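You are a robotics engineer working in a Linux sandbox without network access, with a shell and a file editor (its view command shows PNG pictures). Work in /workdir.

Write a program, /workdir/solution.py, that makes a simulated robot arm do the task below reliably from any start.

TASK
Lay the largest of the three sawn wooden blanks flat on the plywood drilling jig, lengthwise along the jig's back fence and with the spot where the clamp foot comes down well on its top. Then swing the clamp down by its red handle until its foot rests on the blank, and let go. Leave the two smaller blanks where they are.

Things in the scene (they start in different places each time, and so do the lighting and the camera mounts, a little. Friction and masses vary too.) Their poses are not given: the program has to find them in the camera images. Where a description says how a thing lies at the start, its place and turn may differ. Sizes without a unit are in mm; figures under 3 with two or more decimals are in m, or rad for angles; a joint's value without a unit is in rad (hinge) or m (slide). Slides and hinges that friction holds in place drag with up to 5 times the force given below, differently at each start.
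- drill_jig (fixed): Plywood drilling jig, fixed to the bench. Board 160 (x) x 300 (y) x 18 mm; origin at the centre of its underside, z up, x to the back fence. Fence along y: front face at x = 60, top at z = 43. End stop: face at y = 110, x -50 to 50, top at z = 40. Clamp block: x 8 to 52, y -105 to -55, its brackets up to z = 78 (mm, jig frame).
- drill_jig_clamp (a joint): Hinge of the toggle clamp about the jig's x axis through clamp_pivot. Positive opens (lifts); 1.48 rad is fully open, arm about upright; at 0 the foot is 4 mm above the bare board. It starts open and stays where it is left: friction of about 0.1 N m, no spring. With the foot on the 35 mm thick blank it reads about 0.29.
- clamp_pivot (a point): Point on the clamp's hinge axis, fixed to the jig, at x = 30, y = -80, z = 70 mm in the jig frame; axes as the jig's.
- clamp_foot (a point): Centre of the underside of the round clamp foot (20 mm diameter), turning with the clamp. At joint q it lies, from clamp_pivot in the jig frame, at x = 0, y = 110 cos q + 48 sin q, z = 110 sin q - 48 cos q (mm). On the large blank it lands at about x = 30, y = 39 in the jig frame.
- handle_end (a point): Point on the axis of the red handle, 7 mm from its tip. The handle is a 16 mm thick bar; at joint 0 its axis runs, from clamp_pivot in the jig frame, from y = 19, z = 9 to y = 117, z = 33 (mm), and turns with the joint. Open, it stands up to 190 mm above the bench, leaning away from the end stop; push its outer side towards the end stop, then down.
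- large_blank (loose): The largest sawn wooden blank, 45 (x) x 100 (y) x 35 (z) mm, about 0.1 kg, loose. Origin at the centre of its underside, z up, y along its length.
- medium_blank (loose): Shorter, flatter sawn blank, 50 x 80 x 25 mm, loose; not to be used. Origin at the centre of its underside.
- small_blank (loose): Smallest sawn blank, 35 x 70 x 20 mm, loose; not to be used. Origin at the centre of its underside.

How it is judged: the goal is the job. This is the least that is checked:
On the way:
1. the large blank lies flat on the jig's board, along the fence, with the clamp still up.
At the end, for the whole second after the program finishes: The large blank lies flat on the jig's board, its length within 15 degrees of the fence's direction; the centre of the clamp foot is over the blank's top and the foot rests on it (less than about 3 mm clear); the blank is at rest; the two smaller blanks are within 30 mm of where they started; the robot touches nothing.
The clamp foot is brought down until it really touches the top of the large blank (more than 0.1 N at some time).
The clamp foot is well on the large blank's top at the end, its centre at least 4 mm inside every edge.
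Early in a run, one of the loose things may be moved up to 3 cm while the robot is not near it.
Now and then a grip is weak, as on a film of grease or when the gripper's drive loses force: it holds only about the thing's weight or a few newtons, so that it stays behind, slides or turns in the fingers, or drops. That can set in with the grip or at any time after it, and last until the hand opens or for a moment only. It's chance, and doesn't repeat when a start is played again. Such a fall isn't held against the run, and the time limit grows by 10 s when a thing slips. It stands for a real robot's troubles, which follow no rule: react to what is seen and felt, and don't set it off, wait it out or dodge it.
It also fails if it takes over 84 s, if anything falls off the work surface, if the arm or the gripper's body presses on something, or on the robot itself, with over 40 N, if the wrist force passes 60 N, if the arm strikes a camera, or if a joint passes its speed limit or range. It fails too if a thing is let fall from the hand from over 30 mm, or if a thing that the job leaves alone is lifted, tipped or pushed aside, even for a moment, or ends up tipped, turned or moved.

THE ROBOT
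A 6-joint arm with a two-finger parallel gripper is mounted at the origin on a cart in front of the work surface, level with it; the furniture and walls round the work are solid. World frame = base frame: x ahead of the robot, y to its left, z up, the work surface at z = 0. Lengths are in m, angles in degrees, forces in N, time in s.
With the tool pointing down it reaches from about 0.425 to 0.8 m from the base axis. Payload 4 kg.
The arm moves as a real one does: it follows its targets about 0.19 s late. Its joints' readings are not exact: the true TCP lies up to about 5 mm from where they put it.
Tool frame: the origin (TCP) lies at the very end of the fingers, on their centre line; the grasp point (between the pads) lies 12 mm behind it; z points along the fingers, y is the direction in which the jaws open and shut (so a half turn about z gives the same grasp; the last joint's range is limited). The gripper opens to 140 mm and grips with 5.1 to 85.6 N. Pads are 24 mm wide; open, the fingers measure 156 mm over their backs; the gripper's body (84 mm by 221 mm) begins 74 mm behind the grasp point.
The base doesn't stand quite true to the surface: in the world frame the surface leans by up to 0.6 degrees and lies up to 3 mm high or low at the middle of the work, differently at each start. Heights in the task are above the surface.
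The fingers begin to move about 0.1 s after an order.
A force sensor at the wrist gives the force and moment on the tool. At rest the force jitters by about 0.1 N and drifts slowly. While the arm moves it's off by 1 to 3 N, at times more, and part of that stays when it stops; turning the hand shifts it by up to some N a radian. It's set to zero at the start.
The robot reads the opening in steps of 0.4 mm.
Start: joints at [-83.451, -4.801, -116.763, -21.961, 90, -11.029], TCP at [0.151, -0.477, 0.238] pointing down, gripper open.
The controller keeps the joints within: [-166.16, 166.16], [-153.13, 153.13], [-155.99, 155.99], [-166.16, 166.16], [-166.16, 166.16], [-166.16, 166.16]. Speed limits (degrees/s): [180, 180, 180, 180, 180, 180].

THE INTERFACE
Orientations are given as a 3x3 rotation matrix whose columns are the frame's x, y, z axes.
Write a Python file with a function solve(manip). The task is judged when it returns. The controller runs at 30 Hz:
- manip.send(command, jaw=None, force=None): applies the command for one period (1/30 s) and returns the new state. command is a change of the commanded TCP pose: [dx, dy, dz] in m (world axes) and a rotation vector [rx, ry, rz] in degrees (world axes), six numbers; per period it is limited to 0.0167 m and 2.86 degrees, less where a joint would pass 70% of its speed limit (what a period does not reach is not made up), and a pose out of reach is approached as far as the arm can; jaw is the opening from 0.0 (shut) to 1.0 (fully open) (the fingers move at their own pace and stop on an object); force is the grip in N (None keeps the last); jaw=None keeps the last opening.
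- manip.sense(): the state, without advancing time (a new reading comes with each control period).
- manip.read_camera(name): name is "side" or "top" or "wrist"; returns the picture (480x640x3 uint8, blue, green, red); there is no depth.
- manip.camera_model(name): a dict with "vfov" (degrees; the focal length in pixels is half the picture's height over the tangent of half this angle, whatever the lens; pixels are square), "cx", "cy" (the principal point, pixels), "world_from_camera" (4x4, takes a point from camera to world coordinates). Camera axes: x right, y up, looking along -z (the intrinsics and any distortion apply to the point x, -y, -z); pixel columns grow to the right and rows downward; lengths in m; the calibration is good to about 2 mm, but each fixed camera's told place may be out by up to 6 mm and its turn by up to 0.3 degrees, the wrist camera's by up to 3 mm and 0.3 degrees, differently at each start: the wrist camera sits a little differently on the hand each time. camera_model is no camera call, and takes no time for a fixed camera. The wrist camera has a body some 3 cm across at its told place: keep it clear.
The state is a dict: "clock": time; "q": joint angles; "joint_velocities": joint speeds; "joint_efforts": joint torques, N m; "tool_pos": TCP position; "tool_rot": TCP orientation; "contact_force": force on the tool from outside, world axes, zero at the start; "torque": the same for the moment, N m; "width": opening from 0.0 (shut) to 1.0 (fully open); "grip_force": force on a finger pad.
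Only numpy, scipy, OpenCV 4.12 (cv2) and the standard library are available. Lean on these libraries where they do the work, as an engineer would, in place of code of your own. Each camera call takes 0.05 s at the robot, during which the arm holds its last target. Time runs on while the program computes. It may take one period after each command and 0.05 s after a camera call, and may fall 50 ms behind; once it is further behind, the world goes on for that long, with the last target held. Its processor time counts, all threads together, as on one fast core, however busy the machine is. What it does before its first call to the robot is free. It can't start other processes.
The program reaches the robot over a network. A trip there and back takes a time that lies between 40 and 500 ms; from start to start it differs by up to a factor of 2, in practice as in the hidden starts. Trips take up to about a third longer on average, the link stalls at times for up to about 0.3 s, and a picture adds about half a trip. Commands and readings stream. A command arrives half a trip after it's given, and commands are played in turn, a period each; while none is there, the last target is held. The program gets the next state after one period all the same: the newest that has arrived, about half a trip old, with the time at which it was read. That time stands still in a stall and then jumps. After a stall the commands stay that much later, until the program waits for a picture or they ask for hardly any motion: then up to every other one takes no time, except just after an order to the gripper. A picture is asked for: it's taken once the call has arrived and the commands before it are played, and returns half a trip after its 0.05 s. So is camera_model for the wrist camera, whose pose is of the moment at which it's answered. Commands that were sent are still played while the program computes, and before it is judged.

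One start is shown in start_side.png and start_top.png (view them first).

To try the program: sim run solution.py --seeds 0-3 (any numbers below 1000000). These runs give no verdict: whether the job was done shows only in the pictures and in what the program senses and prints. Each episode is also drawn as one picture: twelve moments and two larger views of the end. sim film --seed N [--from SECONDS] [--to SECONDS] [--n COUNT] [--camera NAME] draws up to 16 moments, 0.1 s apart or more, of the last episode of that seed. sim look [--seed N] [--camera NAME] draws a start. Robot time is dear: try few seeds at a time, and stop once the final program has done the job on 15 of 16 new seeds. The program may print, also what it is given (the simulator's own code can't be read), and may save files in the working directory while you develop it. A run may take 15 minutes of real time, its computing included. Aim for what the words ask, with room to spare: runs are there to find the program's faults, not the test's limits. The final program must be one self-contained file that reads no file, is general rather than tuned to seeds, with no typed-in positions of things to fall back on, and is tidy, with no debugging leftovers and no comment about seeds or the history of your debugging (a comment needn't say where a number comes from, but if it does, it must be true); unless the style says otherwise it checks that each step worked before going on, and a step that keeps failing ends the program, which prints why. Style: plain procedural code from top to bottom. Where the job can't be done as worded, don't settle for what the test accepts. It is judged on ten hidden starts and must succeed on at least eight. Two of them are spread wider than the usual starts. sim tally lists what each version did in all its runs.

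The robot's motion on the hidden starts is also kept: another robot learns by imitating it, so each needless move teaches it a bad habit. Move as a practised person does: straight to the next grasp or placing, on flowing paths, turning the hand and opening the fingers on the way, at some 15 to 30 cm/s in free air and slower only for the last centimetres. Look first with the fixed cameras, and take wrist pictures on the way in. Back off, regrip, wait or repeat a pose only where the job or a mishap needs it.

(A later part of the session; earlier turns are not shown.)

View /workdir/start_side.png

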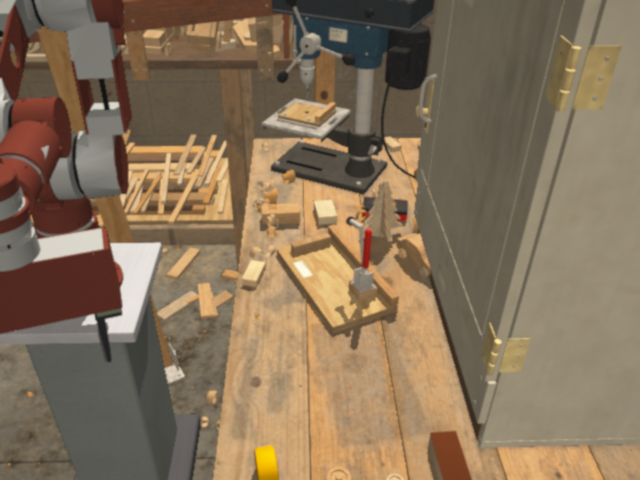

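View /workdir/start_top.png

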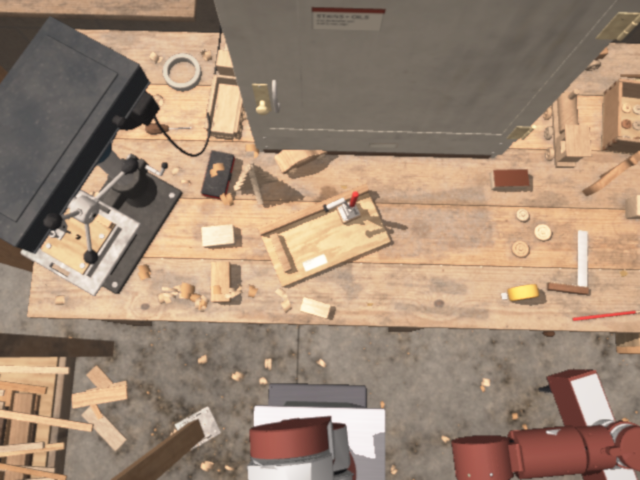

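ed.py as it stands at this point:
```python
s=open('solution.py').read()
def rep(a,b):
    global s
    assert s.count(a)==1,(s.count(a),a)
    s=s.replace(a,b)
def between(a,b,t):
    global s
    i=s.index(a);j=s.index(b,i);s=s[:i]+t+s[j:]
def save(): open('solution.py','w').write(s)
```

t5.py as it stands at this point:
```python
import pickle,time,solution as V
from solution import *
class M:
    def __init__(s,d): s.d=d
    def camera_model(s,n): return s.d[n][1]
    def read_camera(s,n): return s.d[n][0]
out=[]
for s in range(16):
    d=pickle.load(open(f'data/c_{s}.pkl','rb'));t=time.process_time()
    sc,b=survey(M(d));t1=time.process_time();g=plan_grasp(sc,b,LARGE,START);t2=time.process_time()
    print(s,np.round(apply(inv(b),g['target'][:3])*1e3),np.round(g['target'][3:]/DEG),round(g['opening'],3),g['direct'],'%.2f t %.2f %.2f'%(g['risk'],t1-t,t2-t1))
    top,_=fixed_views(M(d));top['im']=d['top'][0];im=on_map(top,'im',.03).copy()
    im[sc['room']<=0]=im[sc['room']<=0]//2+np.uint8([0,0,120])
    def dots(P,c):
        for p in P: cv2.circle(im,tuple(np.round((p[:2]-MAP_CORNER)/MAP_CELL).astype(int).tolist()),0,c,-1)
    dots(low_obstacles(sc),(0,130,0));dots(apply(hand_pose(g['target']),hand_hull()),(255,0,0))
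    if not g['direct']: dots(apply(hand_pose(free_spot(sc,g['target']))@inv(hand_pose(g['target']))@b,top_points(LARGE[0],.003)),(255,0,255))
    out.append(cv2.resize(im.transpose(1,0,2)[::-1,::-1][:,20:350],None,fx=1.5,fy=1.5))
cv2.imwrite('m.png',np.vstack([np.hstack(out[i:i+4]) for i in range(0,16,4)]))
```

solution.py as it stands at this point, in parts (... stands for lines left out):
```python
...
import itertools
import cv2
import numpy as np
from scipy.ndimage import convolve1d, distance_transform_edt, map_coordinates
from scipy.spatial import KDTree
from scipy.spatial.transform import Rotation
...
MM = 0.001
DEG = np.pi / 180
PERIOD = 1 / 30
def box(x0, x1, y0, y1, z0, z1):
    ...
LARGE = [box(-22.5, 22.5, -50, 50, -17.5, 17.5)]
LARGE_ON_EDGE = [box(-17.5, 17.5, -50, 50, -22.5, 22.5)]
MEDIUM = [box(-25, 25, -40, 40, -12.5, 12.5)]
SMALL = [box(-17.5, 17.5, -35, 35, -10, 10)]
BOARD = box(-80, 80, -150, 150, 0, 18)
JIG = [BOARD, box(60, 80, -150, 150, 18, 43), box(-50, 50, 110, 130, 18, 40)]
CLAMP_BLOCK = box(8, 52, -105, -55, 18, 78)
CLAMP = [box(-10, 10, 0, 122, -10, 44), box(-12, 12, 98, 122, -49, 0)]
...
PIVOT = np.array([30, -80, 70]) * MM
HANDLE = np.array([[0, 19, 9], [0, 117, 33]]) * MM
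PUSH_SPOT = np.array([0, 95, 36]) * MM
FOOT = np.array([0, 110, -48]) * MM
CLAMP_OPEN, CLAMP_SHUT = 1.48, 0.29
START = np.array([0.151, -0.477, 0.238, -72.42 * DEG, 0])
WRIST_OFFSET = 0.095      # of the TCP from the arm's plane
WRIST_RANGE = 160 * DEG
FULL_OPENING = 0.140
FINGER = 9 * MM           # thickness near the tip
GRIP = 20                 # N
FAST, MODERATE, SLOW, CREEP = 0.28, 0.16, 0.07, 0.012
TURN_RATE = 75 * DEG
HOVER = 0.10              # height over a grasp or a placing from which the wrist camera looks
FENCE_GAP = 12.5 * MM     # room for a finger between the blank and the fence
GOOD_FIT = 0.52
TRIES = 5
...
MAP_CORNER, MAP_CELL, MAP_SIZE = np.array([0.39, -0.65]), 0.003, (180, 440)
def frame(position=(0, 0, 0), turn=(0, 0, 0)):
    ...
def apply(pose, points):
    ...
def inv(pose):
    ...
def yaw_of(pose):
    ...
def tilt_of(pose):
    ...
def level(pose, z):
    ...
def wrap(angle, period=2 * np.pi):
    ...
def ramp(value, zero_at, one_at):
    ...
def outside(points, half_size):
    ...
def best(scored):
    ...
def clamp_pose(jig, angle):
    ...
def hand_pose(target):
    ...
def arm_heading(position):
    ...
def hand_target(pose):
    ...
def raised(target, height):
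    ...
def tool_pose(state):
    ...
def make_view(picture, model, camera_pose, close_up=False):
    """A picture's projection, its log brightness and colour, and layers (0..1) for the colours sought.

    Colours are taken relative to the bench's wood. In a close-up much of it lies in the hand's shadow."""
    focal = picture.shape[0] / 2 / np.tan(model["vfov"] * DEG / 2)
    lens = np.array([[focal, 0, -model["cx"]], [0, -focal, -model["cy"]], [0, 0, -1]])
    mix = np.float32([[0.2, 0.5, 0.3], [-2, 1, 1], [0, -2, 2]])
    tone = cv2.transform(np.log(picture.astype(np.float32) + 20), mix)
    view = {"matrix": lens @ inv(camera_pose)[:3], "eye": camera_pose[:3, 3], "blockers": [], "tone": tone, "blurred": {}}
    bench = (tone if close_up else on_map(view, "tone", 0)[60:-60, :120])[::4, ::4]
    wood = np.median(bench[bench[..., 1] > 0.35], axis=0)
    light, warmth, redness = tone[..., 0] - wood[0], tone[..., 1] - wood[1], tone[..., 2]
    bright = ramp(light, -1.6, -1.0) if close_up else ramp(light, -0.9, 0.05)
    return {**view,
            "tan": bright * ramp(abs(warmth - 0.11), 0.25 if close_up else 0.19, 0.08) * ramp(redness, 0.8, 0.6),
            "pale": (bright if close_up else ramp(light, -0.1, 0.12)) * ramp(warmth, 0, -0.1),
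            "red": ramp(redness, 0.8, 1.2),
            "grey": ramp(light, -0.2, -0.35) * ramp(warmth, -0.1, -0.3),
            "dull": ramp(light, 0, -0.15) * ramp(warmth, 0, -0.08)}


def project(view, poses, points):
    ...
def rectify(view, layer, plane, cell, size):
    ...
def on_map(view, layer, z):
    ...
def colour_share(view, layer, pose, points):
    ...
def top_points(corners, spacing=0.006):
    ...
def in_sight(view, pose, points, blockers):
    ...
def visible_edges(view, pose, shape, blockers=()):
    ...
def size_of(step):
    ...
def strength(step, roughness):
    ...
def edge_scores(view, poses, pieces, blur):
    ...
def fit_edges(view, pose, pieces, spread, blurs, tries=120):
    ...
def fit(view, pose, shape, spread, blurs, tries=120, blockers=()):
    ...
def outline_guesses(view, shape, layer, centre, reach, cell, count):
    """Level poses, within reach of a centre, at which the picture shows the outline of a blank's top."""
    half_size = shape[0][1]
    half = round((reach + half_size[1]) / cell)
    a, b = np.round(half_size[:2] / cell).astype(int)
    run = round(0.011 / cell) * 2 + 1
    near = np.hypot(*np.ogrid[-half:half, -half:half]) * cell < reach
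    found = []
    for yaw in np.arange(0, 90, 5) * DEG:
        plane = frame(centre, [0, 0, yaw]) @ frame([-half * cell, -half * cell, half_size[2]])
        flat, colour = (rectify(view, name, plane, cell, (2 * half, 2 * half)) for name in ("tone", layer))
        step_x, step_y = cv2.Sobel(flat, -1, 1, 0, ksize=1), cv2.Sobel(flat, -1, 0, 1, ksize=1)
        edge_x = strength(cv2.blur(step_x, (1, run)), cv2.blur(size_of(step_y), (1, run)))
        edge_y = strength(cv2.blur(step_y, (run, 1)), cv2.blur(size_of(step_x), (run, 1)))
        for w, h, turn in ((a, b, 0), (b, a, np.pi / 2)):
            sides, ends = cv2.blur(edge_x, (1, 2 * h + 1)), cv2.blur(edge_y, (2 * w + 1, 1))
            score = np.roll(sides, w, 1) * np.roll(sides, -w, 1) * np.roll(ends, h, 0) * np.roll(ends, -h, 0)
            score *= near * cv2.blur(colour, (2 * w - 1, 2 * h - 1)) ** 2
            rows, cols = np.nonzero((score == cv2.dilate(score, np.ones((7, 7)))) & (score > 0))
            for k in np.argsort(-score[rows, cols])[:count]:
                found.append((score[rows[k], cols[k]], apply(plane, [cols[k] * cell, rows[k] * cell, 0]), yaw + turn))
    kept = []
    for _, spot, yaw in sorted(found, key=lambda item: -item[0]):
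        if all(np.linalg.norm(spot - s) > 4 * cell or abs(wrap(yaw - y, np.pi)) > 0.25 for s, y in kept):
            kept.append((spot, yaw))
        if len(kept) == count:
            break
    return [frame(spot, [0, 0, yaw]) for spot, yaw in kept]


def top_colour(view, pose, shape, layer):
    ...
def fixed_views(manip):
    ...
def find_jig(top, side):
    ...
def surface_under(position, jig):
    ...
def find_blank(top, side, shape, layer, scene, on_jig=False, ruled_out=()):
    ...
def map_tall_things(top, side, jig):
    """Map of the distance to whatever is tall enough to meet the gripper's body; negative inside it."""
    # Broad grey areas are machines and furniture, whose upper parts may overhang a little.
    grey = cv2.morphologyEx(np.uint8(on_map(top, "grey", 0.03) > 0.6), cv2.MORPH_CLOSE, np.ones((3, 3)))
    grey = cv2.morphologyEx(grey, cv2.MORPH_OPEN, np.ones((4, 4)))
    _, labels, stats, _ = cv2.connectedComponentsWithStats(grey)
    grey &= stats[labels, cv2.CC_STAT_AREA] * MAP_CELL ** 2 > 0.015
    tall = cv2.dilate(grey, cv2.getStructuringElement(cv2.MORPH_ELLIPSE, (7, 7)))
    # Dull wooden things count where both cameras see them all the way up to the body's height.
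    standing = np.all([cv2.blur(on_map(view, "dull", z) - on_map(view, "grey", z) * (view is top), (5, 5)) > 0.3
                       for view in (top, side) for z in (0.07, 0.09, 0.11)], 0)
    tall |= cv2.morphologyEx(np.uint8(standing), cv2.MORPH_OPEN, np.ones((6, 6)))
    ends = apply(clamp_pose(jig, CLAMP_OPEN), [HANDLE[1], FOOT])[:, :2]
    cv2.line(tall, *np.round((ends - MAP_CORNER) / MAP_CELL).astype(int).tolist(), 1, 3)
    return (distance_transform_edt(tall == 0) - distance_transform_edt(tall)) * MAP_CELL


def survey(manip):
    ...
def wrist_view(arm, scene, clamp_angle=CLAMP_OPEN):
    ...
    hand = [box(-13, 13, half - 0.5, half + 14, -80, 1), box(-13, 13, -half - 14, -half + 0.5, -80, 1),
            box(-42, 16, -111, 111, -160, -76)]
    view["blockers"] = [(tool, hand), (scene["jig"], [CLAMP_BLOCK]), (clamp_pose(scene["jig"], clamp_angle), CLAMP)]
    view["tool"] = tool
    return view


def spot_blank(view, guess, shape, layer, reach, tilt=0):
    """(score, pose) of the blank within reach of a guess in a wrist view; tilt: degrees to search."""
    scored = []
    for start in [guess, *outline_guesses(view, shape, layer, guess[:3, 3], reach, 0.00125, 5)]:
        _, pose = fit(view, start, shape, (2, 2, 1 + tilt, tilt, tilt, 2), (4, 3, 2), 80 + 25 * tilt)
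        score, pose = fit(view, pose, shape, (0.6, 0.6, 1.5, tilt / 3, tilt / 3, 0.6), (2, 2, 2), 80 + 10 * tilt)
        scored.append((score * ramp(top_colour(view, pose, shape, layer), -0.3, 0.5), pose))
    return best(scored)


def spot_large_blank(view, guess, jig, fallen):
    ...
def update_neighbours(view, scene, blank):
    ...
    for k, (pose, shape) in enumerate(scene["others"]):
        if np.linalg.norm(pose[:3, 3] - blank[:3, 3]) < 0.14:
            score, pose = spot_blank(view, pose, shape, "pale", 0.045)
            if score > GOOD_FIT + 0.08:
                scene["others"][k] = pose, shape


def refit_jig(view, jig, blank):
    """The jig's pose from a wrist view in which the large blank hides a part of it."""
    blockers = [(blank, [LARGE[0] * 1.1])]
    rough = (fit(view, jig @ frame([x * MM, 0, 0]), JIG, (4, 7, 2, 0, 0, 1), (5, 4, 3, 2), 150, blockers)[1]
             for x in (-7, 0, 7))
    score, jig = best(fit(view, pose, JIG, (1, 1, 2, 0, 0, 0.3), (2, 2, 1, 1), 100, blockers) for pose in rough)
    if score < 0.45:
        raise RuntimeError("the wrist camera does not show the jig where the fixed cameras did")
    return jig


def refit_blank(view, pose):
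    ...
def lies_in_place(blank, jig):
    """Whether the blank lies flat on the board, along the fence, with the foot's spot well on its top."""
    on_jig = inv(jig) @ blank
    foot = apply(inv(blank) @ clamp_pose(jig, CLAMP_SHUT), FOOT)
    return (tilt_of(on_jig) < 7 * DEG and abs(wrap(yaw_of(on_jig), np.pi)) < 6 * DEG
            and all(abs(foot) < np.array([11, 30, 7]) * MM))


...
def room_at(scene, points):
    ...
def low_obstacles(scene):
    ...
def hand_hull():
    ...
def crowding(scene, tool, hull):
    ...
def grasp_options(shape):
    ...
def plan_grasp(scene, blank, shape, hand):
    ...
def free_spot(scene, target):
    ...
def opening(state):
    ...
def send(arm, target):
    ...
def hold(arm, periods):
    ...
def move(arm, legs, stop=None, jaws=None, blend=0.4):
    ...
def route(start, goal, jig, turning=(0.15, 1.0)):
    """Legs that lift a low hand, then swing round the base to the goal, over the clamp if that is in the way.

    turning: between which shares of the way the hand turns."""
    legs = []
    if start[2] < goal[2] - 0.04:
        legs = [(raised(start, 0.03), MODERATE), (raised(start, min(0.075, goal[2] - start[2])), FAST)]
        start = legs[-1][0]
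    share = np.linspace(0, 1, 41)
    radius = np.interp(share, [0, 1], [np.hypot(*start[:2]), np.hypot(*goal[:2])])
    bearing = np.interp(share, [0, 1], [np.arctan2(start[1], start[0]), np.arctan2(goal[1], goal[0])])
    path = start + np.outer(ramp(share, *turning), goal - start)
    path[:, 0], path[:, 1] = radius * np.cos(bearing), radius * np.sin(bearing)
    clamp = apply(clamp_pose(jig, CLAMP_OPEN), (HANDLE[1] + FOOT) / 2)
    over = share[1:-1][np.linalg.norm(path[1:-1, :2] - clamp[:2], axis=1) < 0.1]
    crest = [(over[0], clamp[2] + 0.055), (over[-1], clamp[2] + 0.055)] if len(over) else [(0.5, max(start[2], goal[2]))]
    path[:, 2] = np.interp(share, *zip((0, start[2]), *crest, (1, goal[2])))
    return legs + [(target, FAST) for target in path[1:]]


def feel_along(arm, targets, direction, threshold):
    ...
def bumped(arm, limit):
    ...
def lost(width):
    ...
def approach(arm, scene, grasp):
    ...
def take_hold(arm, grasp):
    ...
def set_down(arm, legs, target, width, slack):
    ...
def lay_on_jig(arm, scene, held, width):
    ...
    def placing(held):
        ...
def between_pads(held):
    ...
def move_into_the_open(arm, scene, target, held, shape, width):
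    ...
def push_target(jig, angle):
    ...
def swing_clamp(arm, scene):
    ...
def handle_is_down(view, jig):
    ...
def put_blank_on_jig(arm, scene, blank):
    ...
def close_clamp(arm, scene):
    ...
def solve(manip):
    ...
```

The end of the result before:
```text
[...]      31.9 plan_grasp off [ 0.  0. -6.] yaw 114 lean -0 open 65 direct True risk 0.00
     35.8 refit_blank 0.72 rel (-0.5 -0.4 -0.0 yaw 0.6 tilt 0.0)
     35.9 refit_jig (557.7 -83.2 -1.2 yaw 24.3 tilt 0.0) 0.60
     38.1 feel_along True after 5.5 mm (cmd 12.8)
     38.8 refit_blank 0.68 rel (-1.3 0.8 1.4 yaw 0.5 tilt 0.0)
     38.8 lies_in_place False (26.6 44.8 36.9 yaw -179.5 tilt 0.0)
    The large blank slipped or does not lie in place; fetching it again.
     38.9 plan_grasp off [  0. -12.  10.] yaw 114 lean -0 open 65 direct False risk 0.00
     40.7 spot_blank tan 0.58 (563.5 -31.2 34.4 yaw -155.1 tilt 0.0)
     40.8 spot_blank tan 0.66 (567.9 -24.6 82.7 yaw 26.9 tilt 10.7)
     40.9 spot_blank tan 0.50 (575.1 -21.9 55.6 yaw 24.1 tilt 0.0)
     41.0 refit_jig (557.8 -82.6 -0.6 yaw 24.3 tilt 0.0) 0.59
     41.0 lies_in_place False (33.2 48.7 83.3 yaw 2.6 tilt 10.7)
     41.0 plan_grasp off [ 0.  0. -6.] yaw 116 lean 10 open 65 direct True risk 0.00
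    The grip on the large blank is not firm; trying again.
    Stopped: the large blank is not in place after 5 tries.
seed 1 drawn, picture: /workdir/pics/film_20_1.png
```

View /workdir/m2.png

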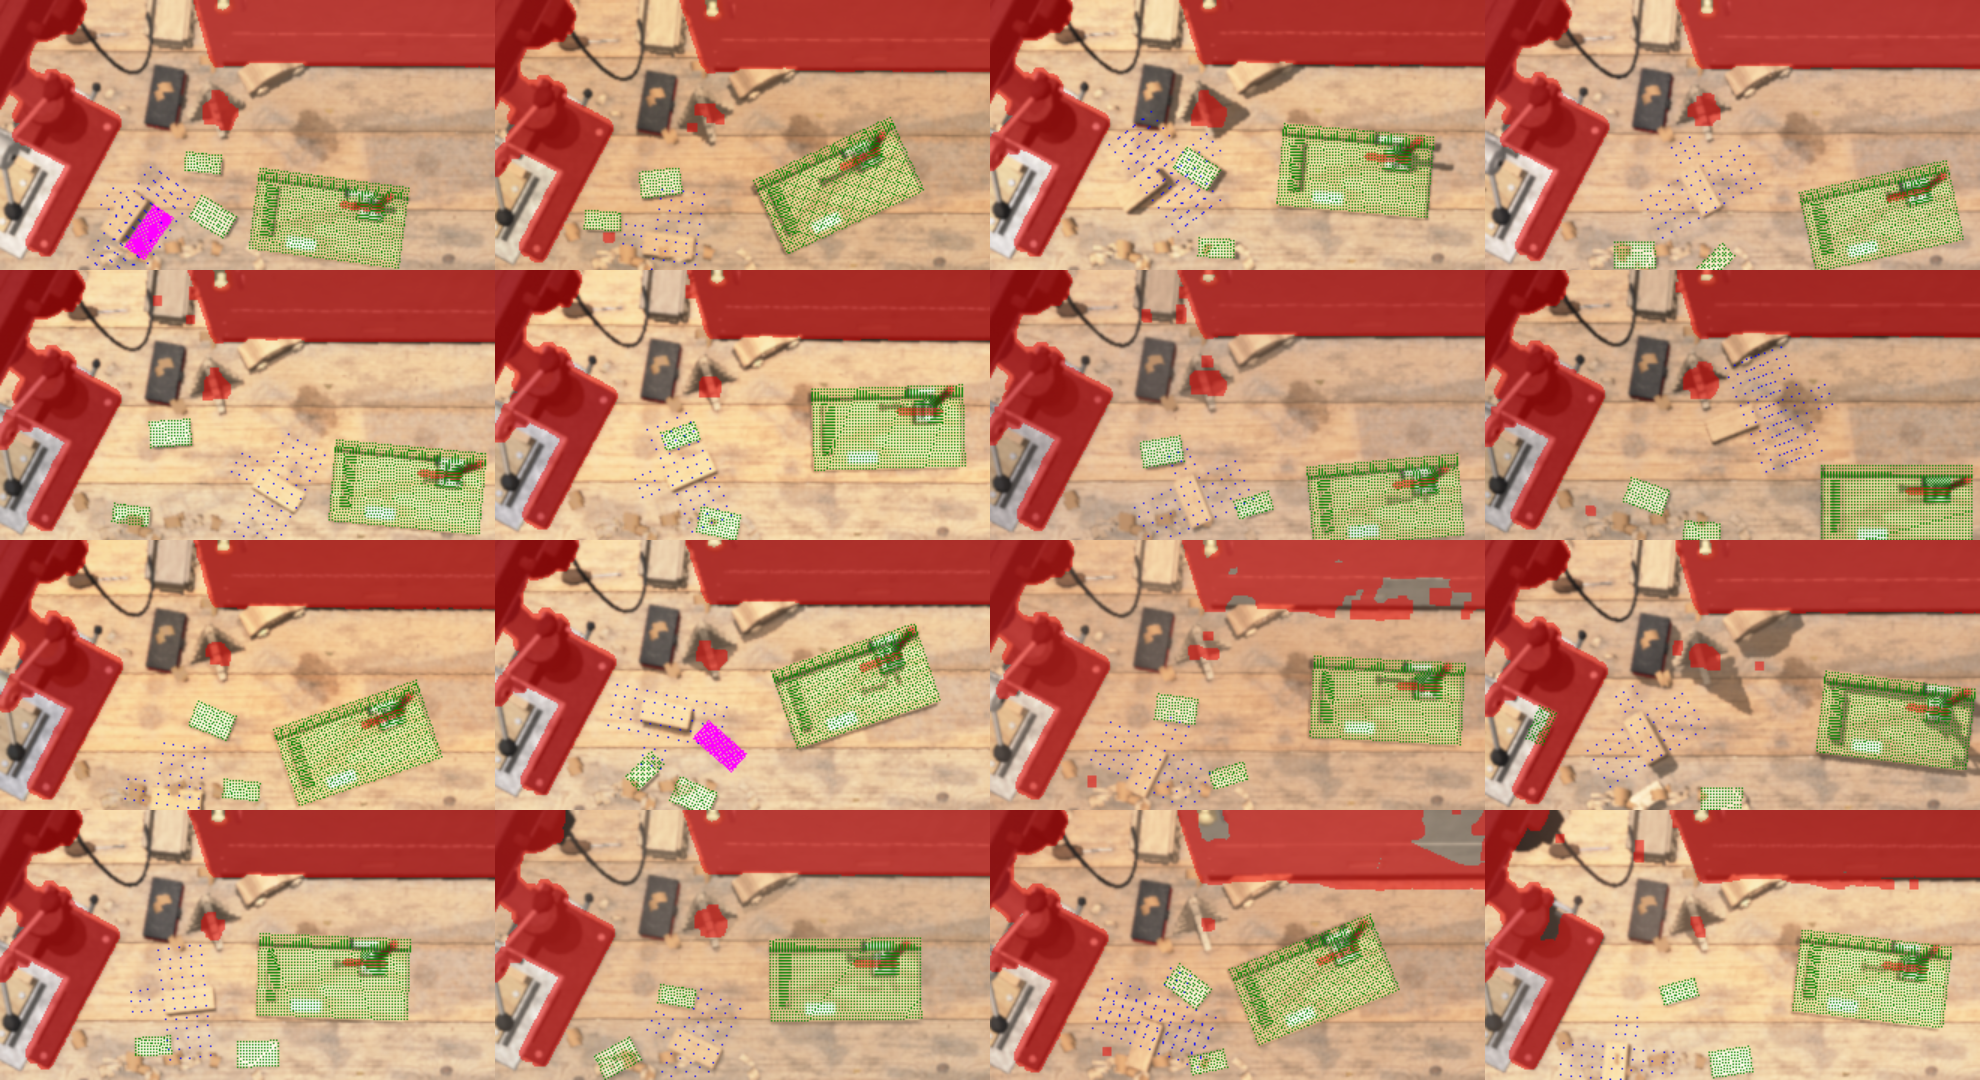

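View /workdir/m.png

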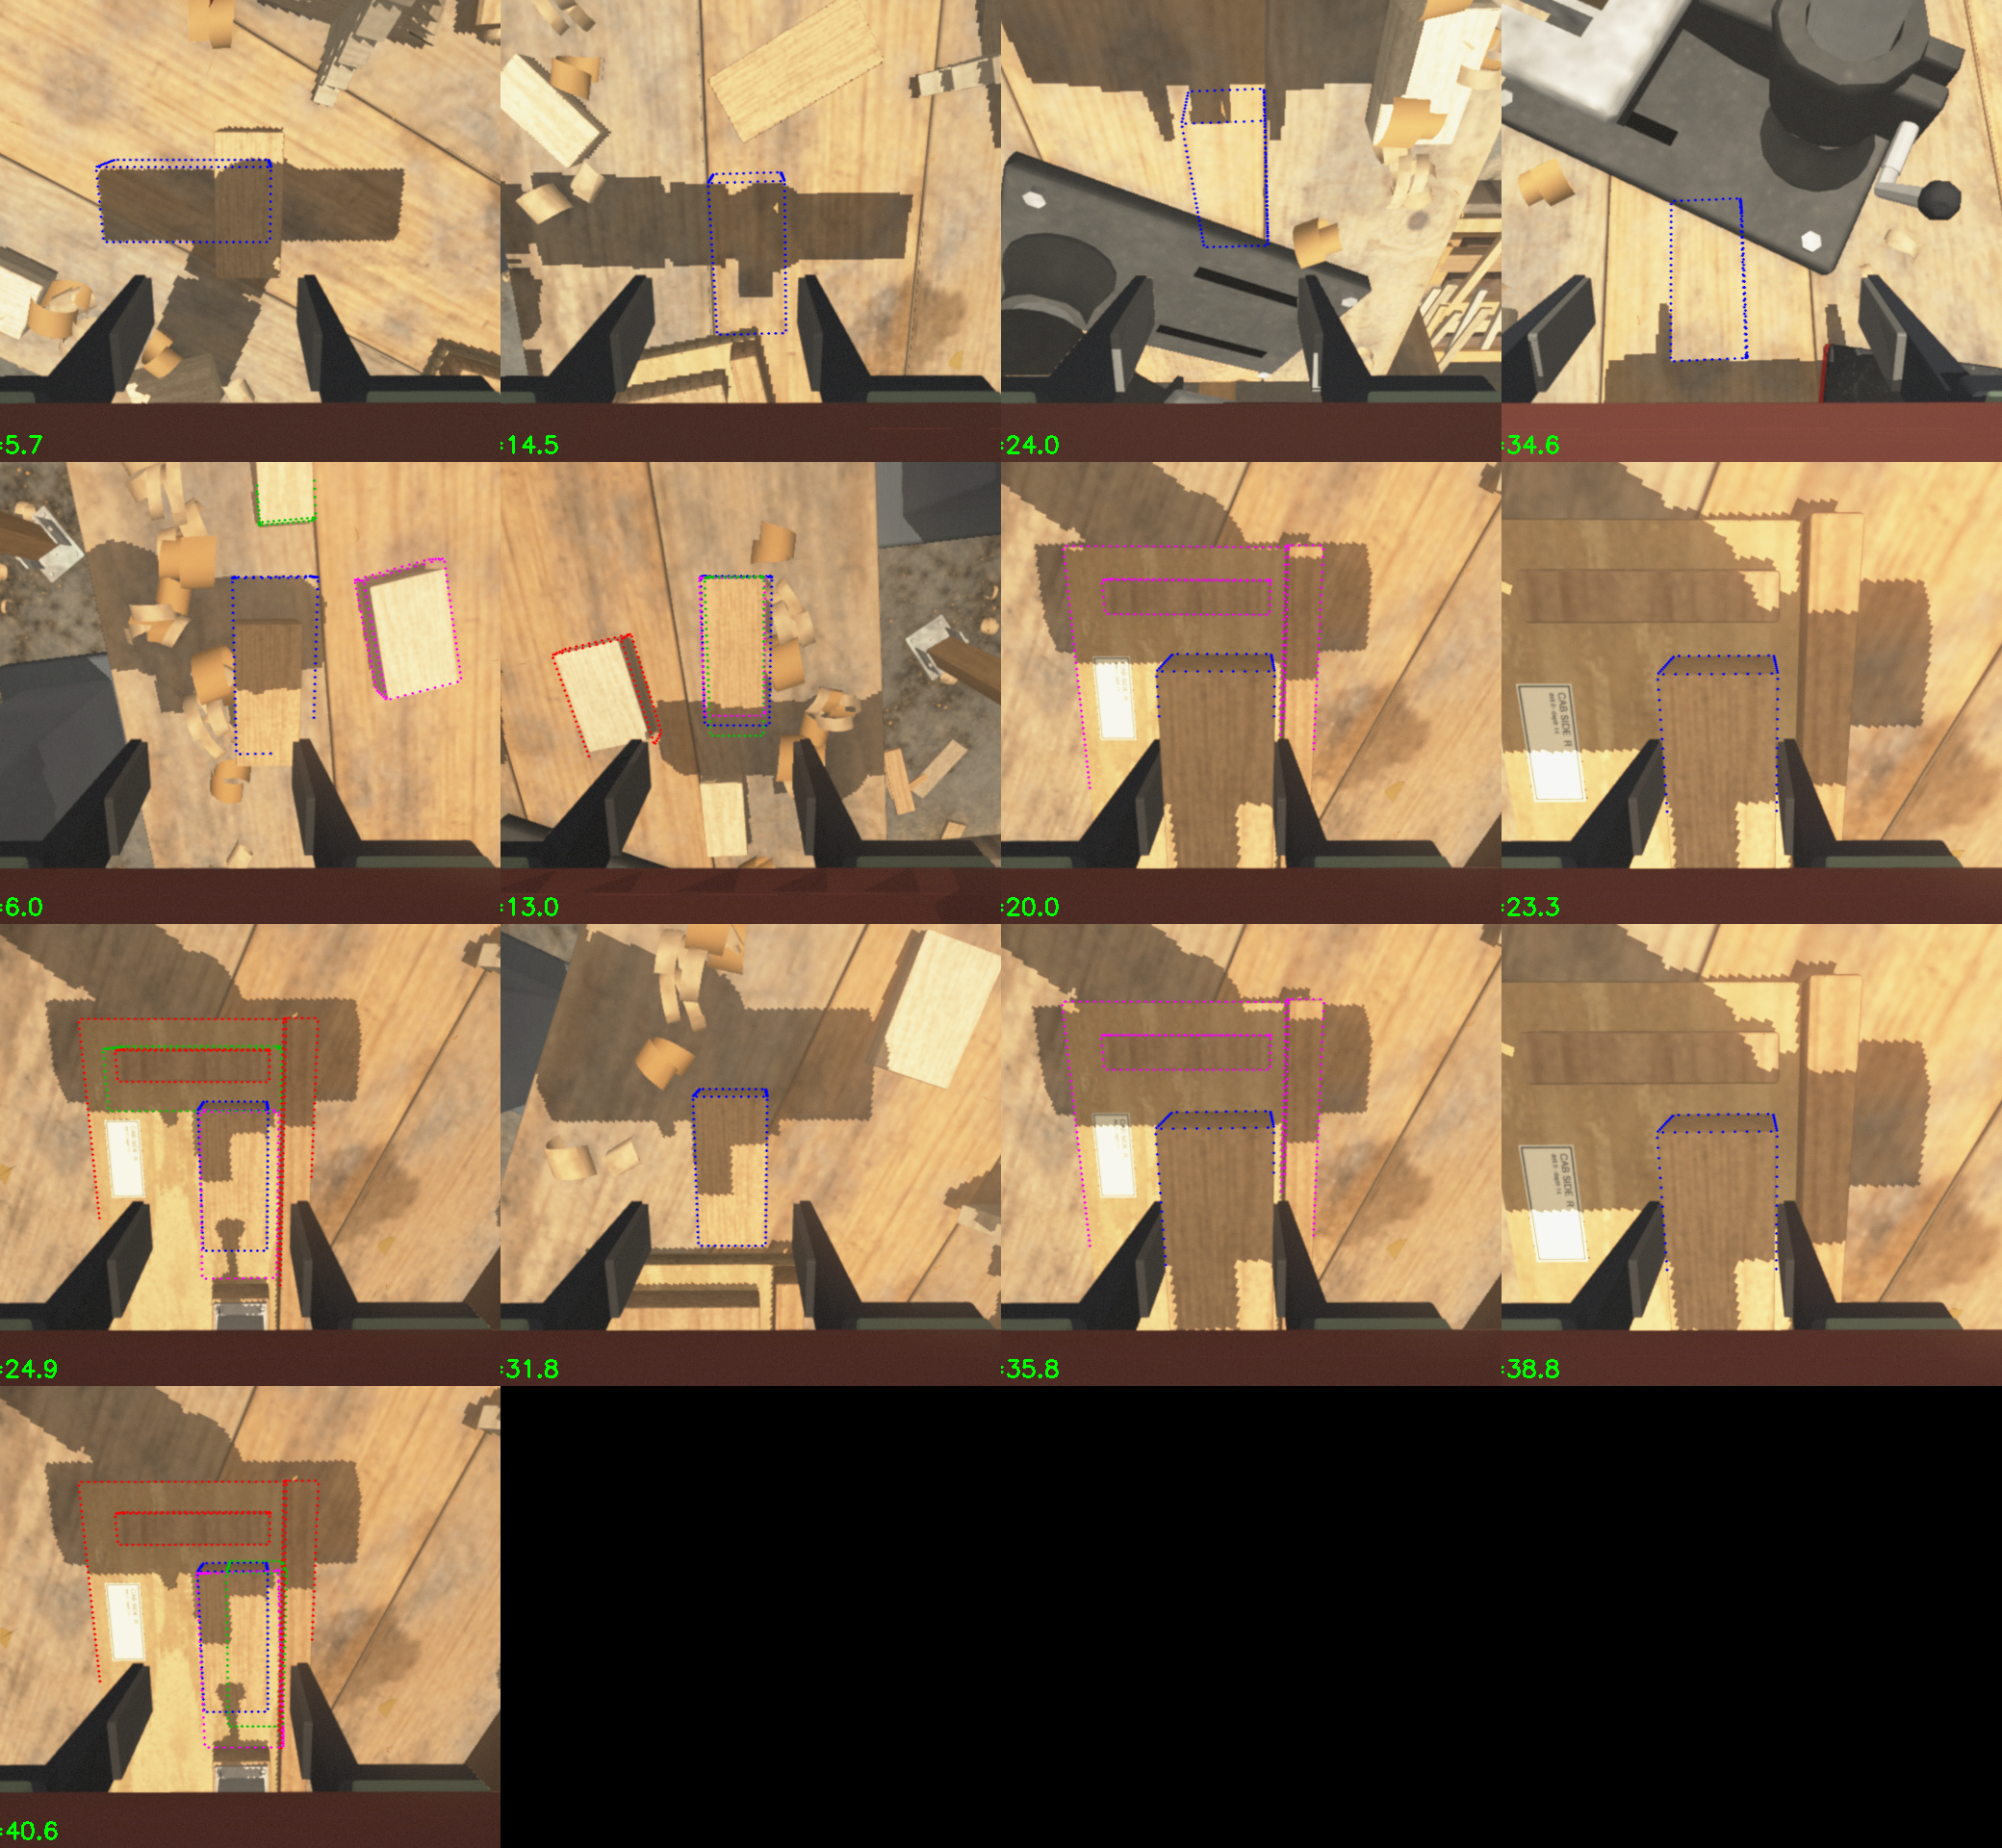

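```bash
cd /workdir; mkdir -p keep; cp data/r_1.pkl keep/a1.pkl; cp data/r_3.pkl keep/a3.pkl; python3 - <<'E'
from ed import *
rep('''                found.append((score[rows[k], cols[k]], apply(plane, [cols[k] * cell, rows[k] * cell, 0]), yaw + turn))''',
'''                spot = apply(plane, [cols[k] * cell, rows[k] * cell, -half_size[2]])
                found.append((score[rows[k], cols[k]], spot, yaw + turn))''')
rep('''clamp_pose(jig, CLAMP_SHUT), FOOT)
''','''clamp_pose(jig, CLAMP_SHUT), FOOT) - [0, 0, LARGE[0][1, 2]]
''')
rep('''on_map(view, "grey", z) * (view is top), (5, 5)) > 0.3''','''on_map(view, "grey", z), (5, 5)) > 0.25''')
rep('ramp(warmth, -0.1, -0.3)','ramp(warmth, -0.15, -0.3)')
between('def spot_blank','def refit_jig','''def height_over_support(pose, shape, things):
    """Least height of a blank's underside over the bench and over a list of (pose, shape)."""
    points = apply(pose, top_points(shape[0], 0.01) * [0.9, 0.95, -1])
    ground = np.zeros(len(points))
    for place, boxes in things:
        for corners in boxes:
            under = outside(apply(inv(place), points) - corners.mean(0), np.ptp(corners, axis=0) / 2) == 0
            ground[under] = np.maximum(ground[under], place[2, 3] + corners[1, 2])
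    return (points[:, 2] - ground).min()


def spot_blank(view, guess, shape, layer, reach, supports=(), tilt=0):
    """(score, pose) of the blank within reach of a guess in a wrist view; tilt: degrees to search."""
    scored = []
    for start in [guess, *outline_guesses(view, shape, layer, guess[:3, 3], reach, 0.00125, 6)]:
        _, pose = fit(view, start, shape, (1.5, 1.5, 2 + tilt, tilt, tilt, 2), (3, 3, 2), 80 + 25 * tilt)
        score, pose = fit(view, pose, shape, (0.6, 0.6, 1.5, tilt / 3, tilt / 3, 0.6), (2, 2, 2), 80 + 10 * tilt)
        score *= ramp(top_colour(view, pose, shape, layer), -0.3, 0.5)
        scored.append((score * ramp(abs(height_over_support(pose, shape, supports)), 0.05, 0.008), pose))
    return best(scored)


def spot_large_blank(view, guess, scene, fallen):
    """(score, pose, shape) of the large blank. After a fall it may lean on something or lie on edge."""
    if not fallen:
        return *spot_blank(view, guess, LARGE, "tan", 0.05), LARGE
    scored = []
    for shape, tilt, doubt in ((LARGE, 0, 0), (LARGE, 8, 0.04), (LARGE_ON_EDGE, 0, 0.02)):
        start = level(guess, surface_under(guess[:3, 3], scene["jig"]) + shape[0][1, 2] + tilt * MM)
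        score, pose = spot_blank(view, start, shape, "tan", 0.08, [*scene["others"], (scene["jig"], JIG)], tilt)
        scored.append((score - doubt, pose, shape))
    return best(scored)


def update_neighbours(view, scene, blank):
    """Look again at those smaller blanks that lie near the large one."""
    for k, (pose, shape) in enumerate(scene["others"]):
        if np.linalg.norm(pose[:3, 3] - blank[:3, 3]) < 0.14:
            score, pose = spot_blank(view, pose, shape, "pale", 0.045)
            if score > GOOD_FIT + 0.05:
                scene["others"][k] = pose, shape


''')
rep('''    path[:, 0], path[:, 1] = radius''','''    path[:, 4] = start[4] * ramp(share, 0.6, 0.1) + goal[4] * ramp(share, 0.4, 0.9)
    path[:, 0], path[:, 1] = radius''')
save()
E
cat > t6.py <<'E'
import pickle,sys,solution as V
from solution import *
def views(f):
    L=pickle.load(open(f,'rb'));seen=set()
    for j,v,p,sh in L['fits']:
        if j in seen: continue
        seen.add(j);w=make_view(L['pics'][j][1],L['wrist'],np.eye(4),True);w.update(v);yield j,w,p,L
if __name__=='__main__':
  for f in('keep/a3.pkl','keep/a1.pkl'):
    for j,w,p,L in views(f):
        if L['pics'][j][2]['width']<.4: continue
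        jig=frame([.558,-.083,0],[0,0,24.4*DEG]) if '1' in f else frame([.495,-.178,0],[0,0,12*DEG])
        g=level(w['tool']@frame(turn=[0,0,np.pi/2]),.0175+surface_under(w['tool'][:3,3],jig))
        for nm,(sc,p,*sh) in(('lv',spot_blank(w,g,LARGE,'tan',.05,[(jig,JIG)])),('fall',spot_large_blank(w,g,{'jig':jig,'others':[]},True))):
            sh=sh[0] if sh else LARGE
            print(f,j,nm,sh is LARGE,'%.2f'%sc,np.round(p[:3,3]*1e3),round(yaw_of(p)/DEG),round(tilt_of(p)/DEG),['%.2f'%fit(w,p,sh,(.3,.3,.7,0,0,.3),(b,b))[0] for b in(1,1.5,2,3)])
  L=pickle.load(open('keep/a1.pkl','rb'))
  for c,s in L['log']:
    if 21.6<s['clock']<23.1: print('%.2f %.2f %.1f'%(s['clock'],c[2]*1e3,s['tool_pos'][2]*1e3),s['contact_force'].round(1),round(s['width']*140,1))
  print(max((np.linalg.norm(s['contact_force']),s['clock']) for c,s in L['log']))
E
OMP_NUM_THREADS=1 python3 t6.py;  OMP_NUM_THREADS=1 python3 t5.py
```

View /workdir/m.png

```text
keep/a3.pkl 2 lv True 0.63 [566. 176.  11.] 119 0 ['0.61', '0.63', '0.63', '0.62']
keep/a3.pkl 2 fall True 0.63 [566. 176.  11.] 119 0 ['0.61', '0.63', '0.63', '0.62']
keep/a3.pkl 5 lv True 0.54 [534.  54.  19.] 0 0 ['0.53', '0.54', '0.54', '0.54']
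keep/a3.pkl 5 fall True 0.58 [599.  77.  19.] 88 9 ['0.53', '0.59', '0.62', '0.66']
keep/a3.pkl 8 lv True 0.62 [529. 386.   9.] 2 0 ['0.59', '0.62', '0.63', '0.63']
keep/a3.pkl 8 fall True 0.62 [529. 386.   9.] 2 0 ['0.59', '0.62', '0.63', '0.63']
keep/a3.pkl 11 lv True 0.55 [641. 338.  12.] 1 0 ['0.49', '0.54', '0.55', '0.53']
keep/a3.pkl 11 fall True 0.62 [542. 370.  15.] -1 0 ['0.58', '0.61', '0.62', '0.63']
keep/a1.pkl 2 lv True 0.67 [461. 244.  11.] 174 0 ['0.66', '0.68', '0.68', '0.66']
keep/a1.pkl 2 fall True 0.67 [461. 244.  11.] 174 0 ['0.66', '0.68', '0.68', '0.66']
keep/a1.pkl 3 lv True 0.74 [462. 245.  13.] 174 0 ['0.73', '0.74', '0.74', '0.72']
keep/a1.pkl 3 fall True 0.74 [462. 245.  13.] 174 0 ['0.73', '0.74', '0.74', '0.72']
keep/a1.pkl 6 lv True 0.59 [564. -32.  35.] 24 0 ['0.59', '0.60', '0.59', '0.58']
keep/a1.pkl 6 fall True 0.59 [564. -32.  35.] 24 0 ['0.59', '0.60', '0.59', '0.58']
keep/a1.pkl 7 lv True 0.68 [494. 132.  15.] 24 0 ['0.63', '0.67', '0.68', '0.69']
keep/a1.pkl 7 fall True 0.83 [515.  63.  64.] 115 30 ['0.84', '0.86', '0.87', '0.88']
keep/a1.pkl 10 lv True 0.58 [564. -31.  34.] 25 0 ['0.57', '0.59', '0.58', '0.57']
keep/a1.pkl 10 fall True 0.58 [564. -31.  34.] 25 0 ['0.57', '0.59', '0.58', '0.57']
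21.62 -0.40 36.2 [-7.6  7.9 -1.2] 45.0
21.66 -0.40 35.9 [-7.5  9.  -0.7] 45.0
21.68 -0.40 35.7 [-7.2  9.3 -0.5] 45.0
21.72 -0.40 35.5 [-7.6  9.2 -0.5] 45.0
21.75 -0.40 35.2 [-7.6  8.6 -0.7] 45.0
21.77 -0.40 34.9 [-7.3  8.4 -0.8] 45.0
21.80 -0.40 34.6 [-7.3  8.7 -0.5] 45.0
21.83 -0.40 34.3 [-7.3  9.1 -0.3] 45.0
21.87 -0.40 33.8 [-7.7  8.9 -0.4] 45.0
21.87 -0.40 33.8 [-7.7  8.9 -0.4] 45.0
21.89 -0.40 33.4 [-8.   8.7 -0.8] 45.0
21.93 -0.40 32.9 [-7.8  8.5 -1.1] 45.0
22.02 -0.40 31.6 [-7.7  9.1 -1. ] 45.0
22.06 -0.40 31.2 [-7.4  8.8 -1. ] 45.0
22.09 -0.40 30.7 [-7.3  9.  -0.9] 45.0
22.12 -0.40 30.3 [-7.4  8.9 -1.2] 45.0
22.14 -0.40 30.1 [-7.3  9.2 -1.2] 45.0
22.17 -0.40 29.8 [-7.3  9.2 -0.9] 45.0
22.20 -0.40 29.3 [-7.5  8.9 -0.7] 45.0
22.25 -0.40 28.7 [-7.   9.  -0.8] 45.0
22.28 -0.40 28.3 [-7.3  8.8 -0.6] 45.0
22.32 -0.40 27.8 [-7.2  8.4 -0.8] 45.0
22.35 -0.40 27.4 [-7.6  8.7 -0.5] 45.0
22.38 -0.40 27.0 [-7.6  8.7 -0.8] 45.0
22.42 -0.40 26.6 [-7.5  8.7 -1. ] 45.0
22.43 -0.40 26.4 [-7.6  8.7  0.2] 45.0
22.47 -0.40 26.3 [-8.2  8.8  1.6] 45.0
22.50 -0.40 26.3 [-8.3  8.8  2.6] 45.0
22.55 2.09 26.1 [-8.6  8.9  4.4] 45.0
22.58 2.09 25.8 [-8.6  9.2  6.7] 45.0
22.62 2.09 25.8 [-9.7  9.2  8.3] 45.0
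22.66 0.00 25.8 [-9.8  9.2 10.7] 45.0
22.69 0.00 25.8 [-10.4   9.5  12.8] 45.0
22.72 0.00 25.9 [-10.7   9.5  13.2] 45.0
22.75 0.00 25.8 [-10.6   9.8  14.5] 45.0
22.78 0.00 25.8 [-11.4  10.2  16.7] 45.0
22.79 0.00 25.8 [-11.5  10.2  16.9] 45.0
22.82 0.00 25.8 [-11.8  10.4  18.6] 45.0
(np.float64(43.164726579639556), 21.1417)
0 [ 0. -0. -3.] [ 54. -15.] 0.12 False 0.00 t 1.61 0.03
1 [ 0. -0. -6.] [83. -0.] 0.065 True 0.00 t 1.52 0.03
2 [ 0.  0. -3.] [-52.  30.] 0.065 True 0.37 t 1.48 0.03
3 [ 0.  0. -6.] [29. -0.] 0.065 True 0.00 t 1.37 0.03
4 [ 0.  0. -6.] [59. -0.] 0.065 True 0.00 t 1.53 0.02
5 [ 0.  0. -6.] [114.  -0.] 0.065 True 0.00 t 1.54 0.03
6 [-0.  0. -6.] [24. -0.] 0.065 True 0.00 t 1.54 0.04
7 [ -0. -24.  -3.] [-68.  30.] 0.065 True 0.00 t 1.46 0.03
8 [ 0.  0. -6.] [84. -0.] 0.065 True 0.00 t 1.63 0.04
9 [ 0.  0. -6.] [167.  -0.] 0.12 False 0.01 t 1.58 0.04
10 [ 0. -0. -6.] [-26.  -0.] 0.065 True 0.00 t 1.66 0.03
11 [ 0.  0. -6.] [30. -0.] 0.065 True 0.00 t 1.68 0.03
12 [ 0. 12. -6.] [96. -0.] 0.065 True 0.00 t 1.66 0.03
13 [ 0.  0. -6.] [64. -0.] 0.065 True 0.00 t 1.61 0.03
14 [ 0. -0. -6.] [-19.  -0.] 0.065 True 0.00 t 1.39 0.03
15 [ 0.  0. -6.] [-6. -0.] 0.065 True 0.00 t 1.53 0.03
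```

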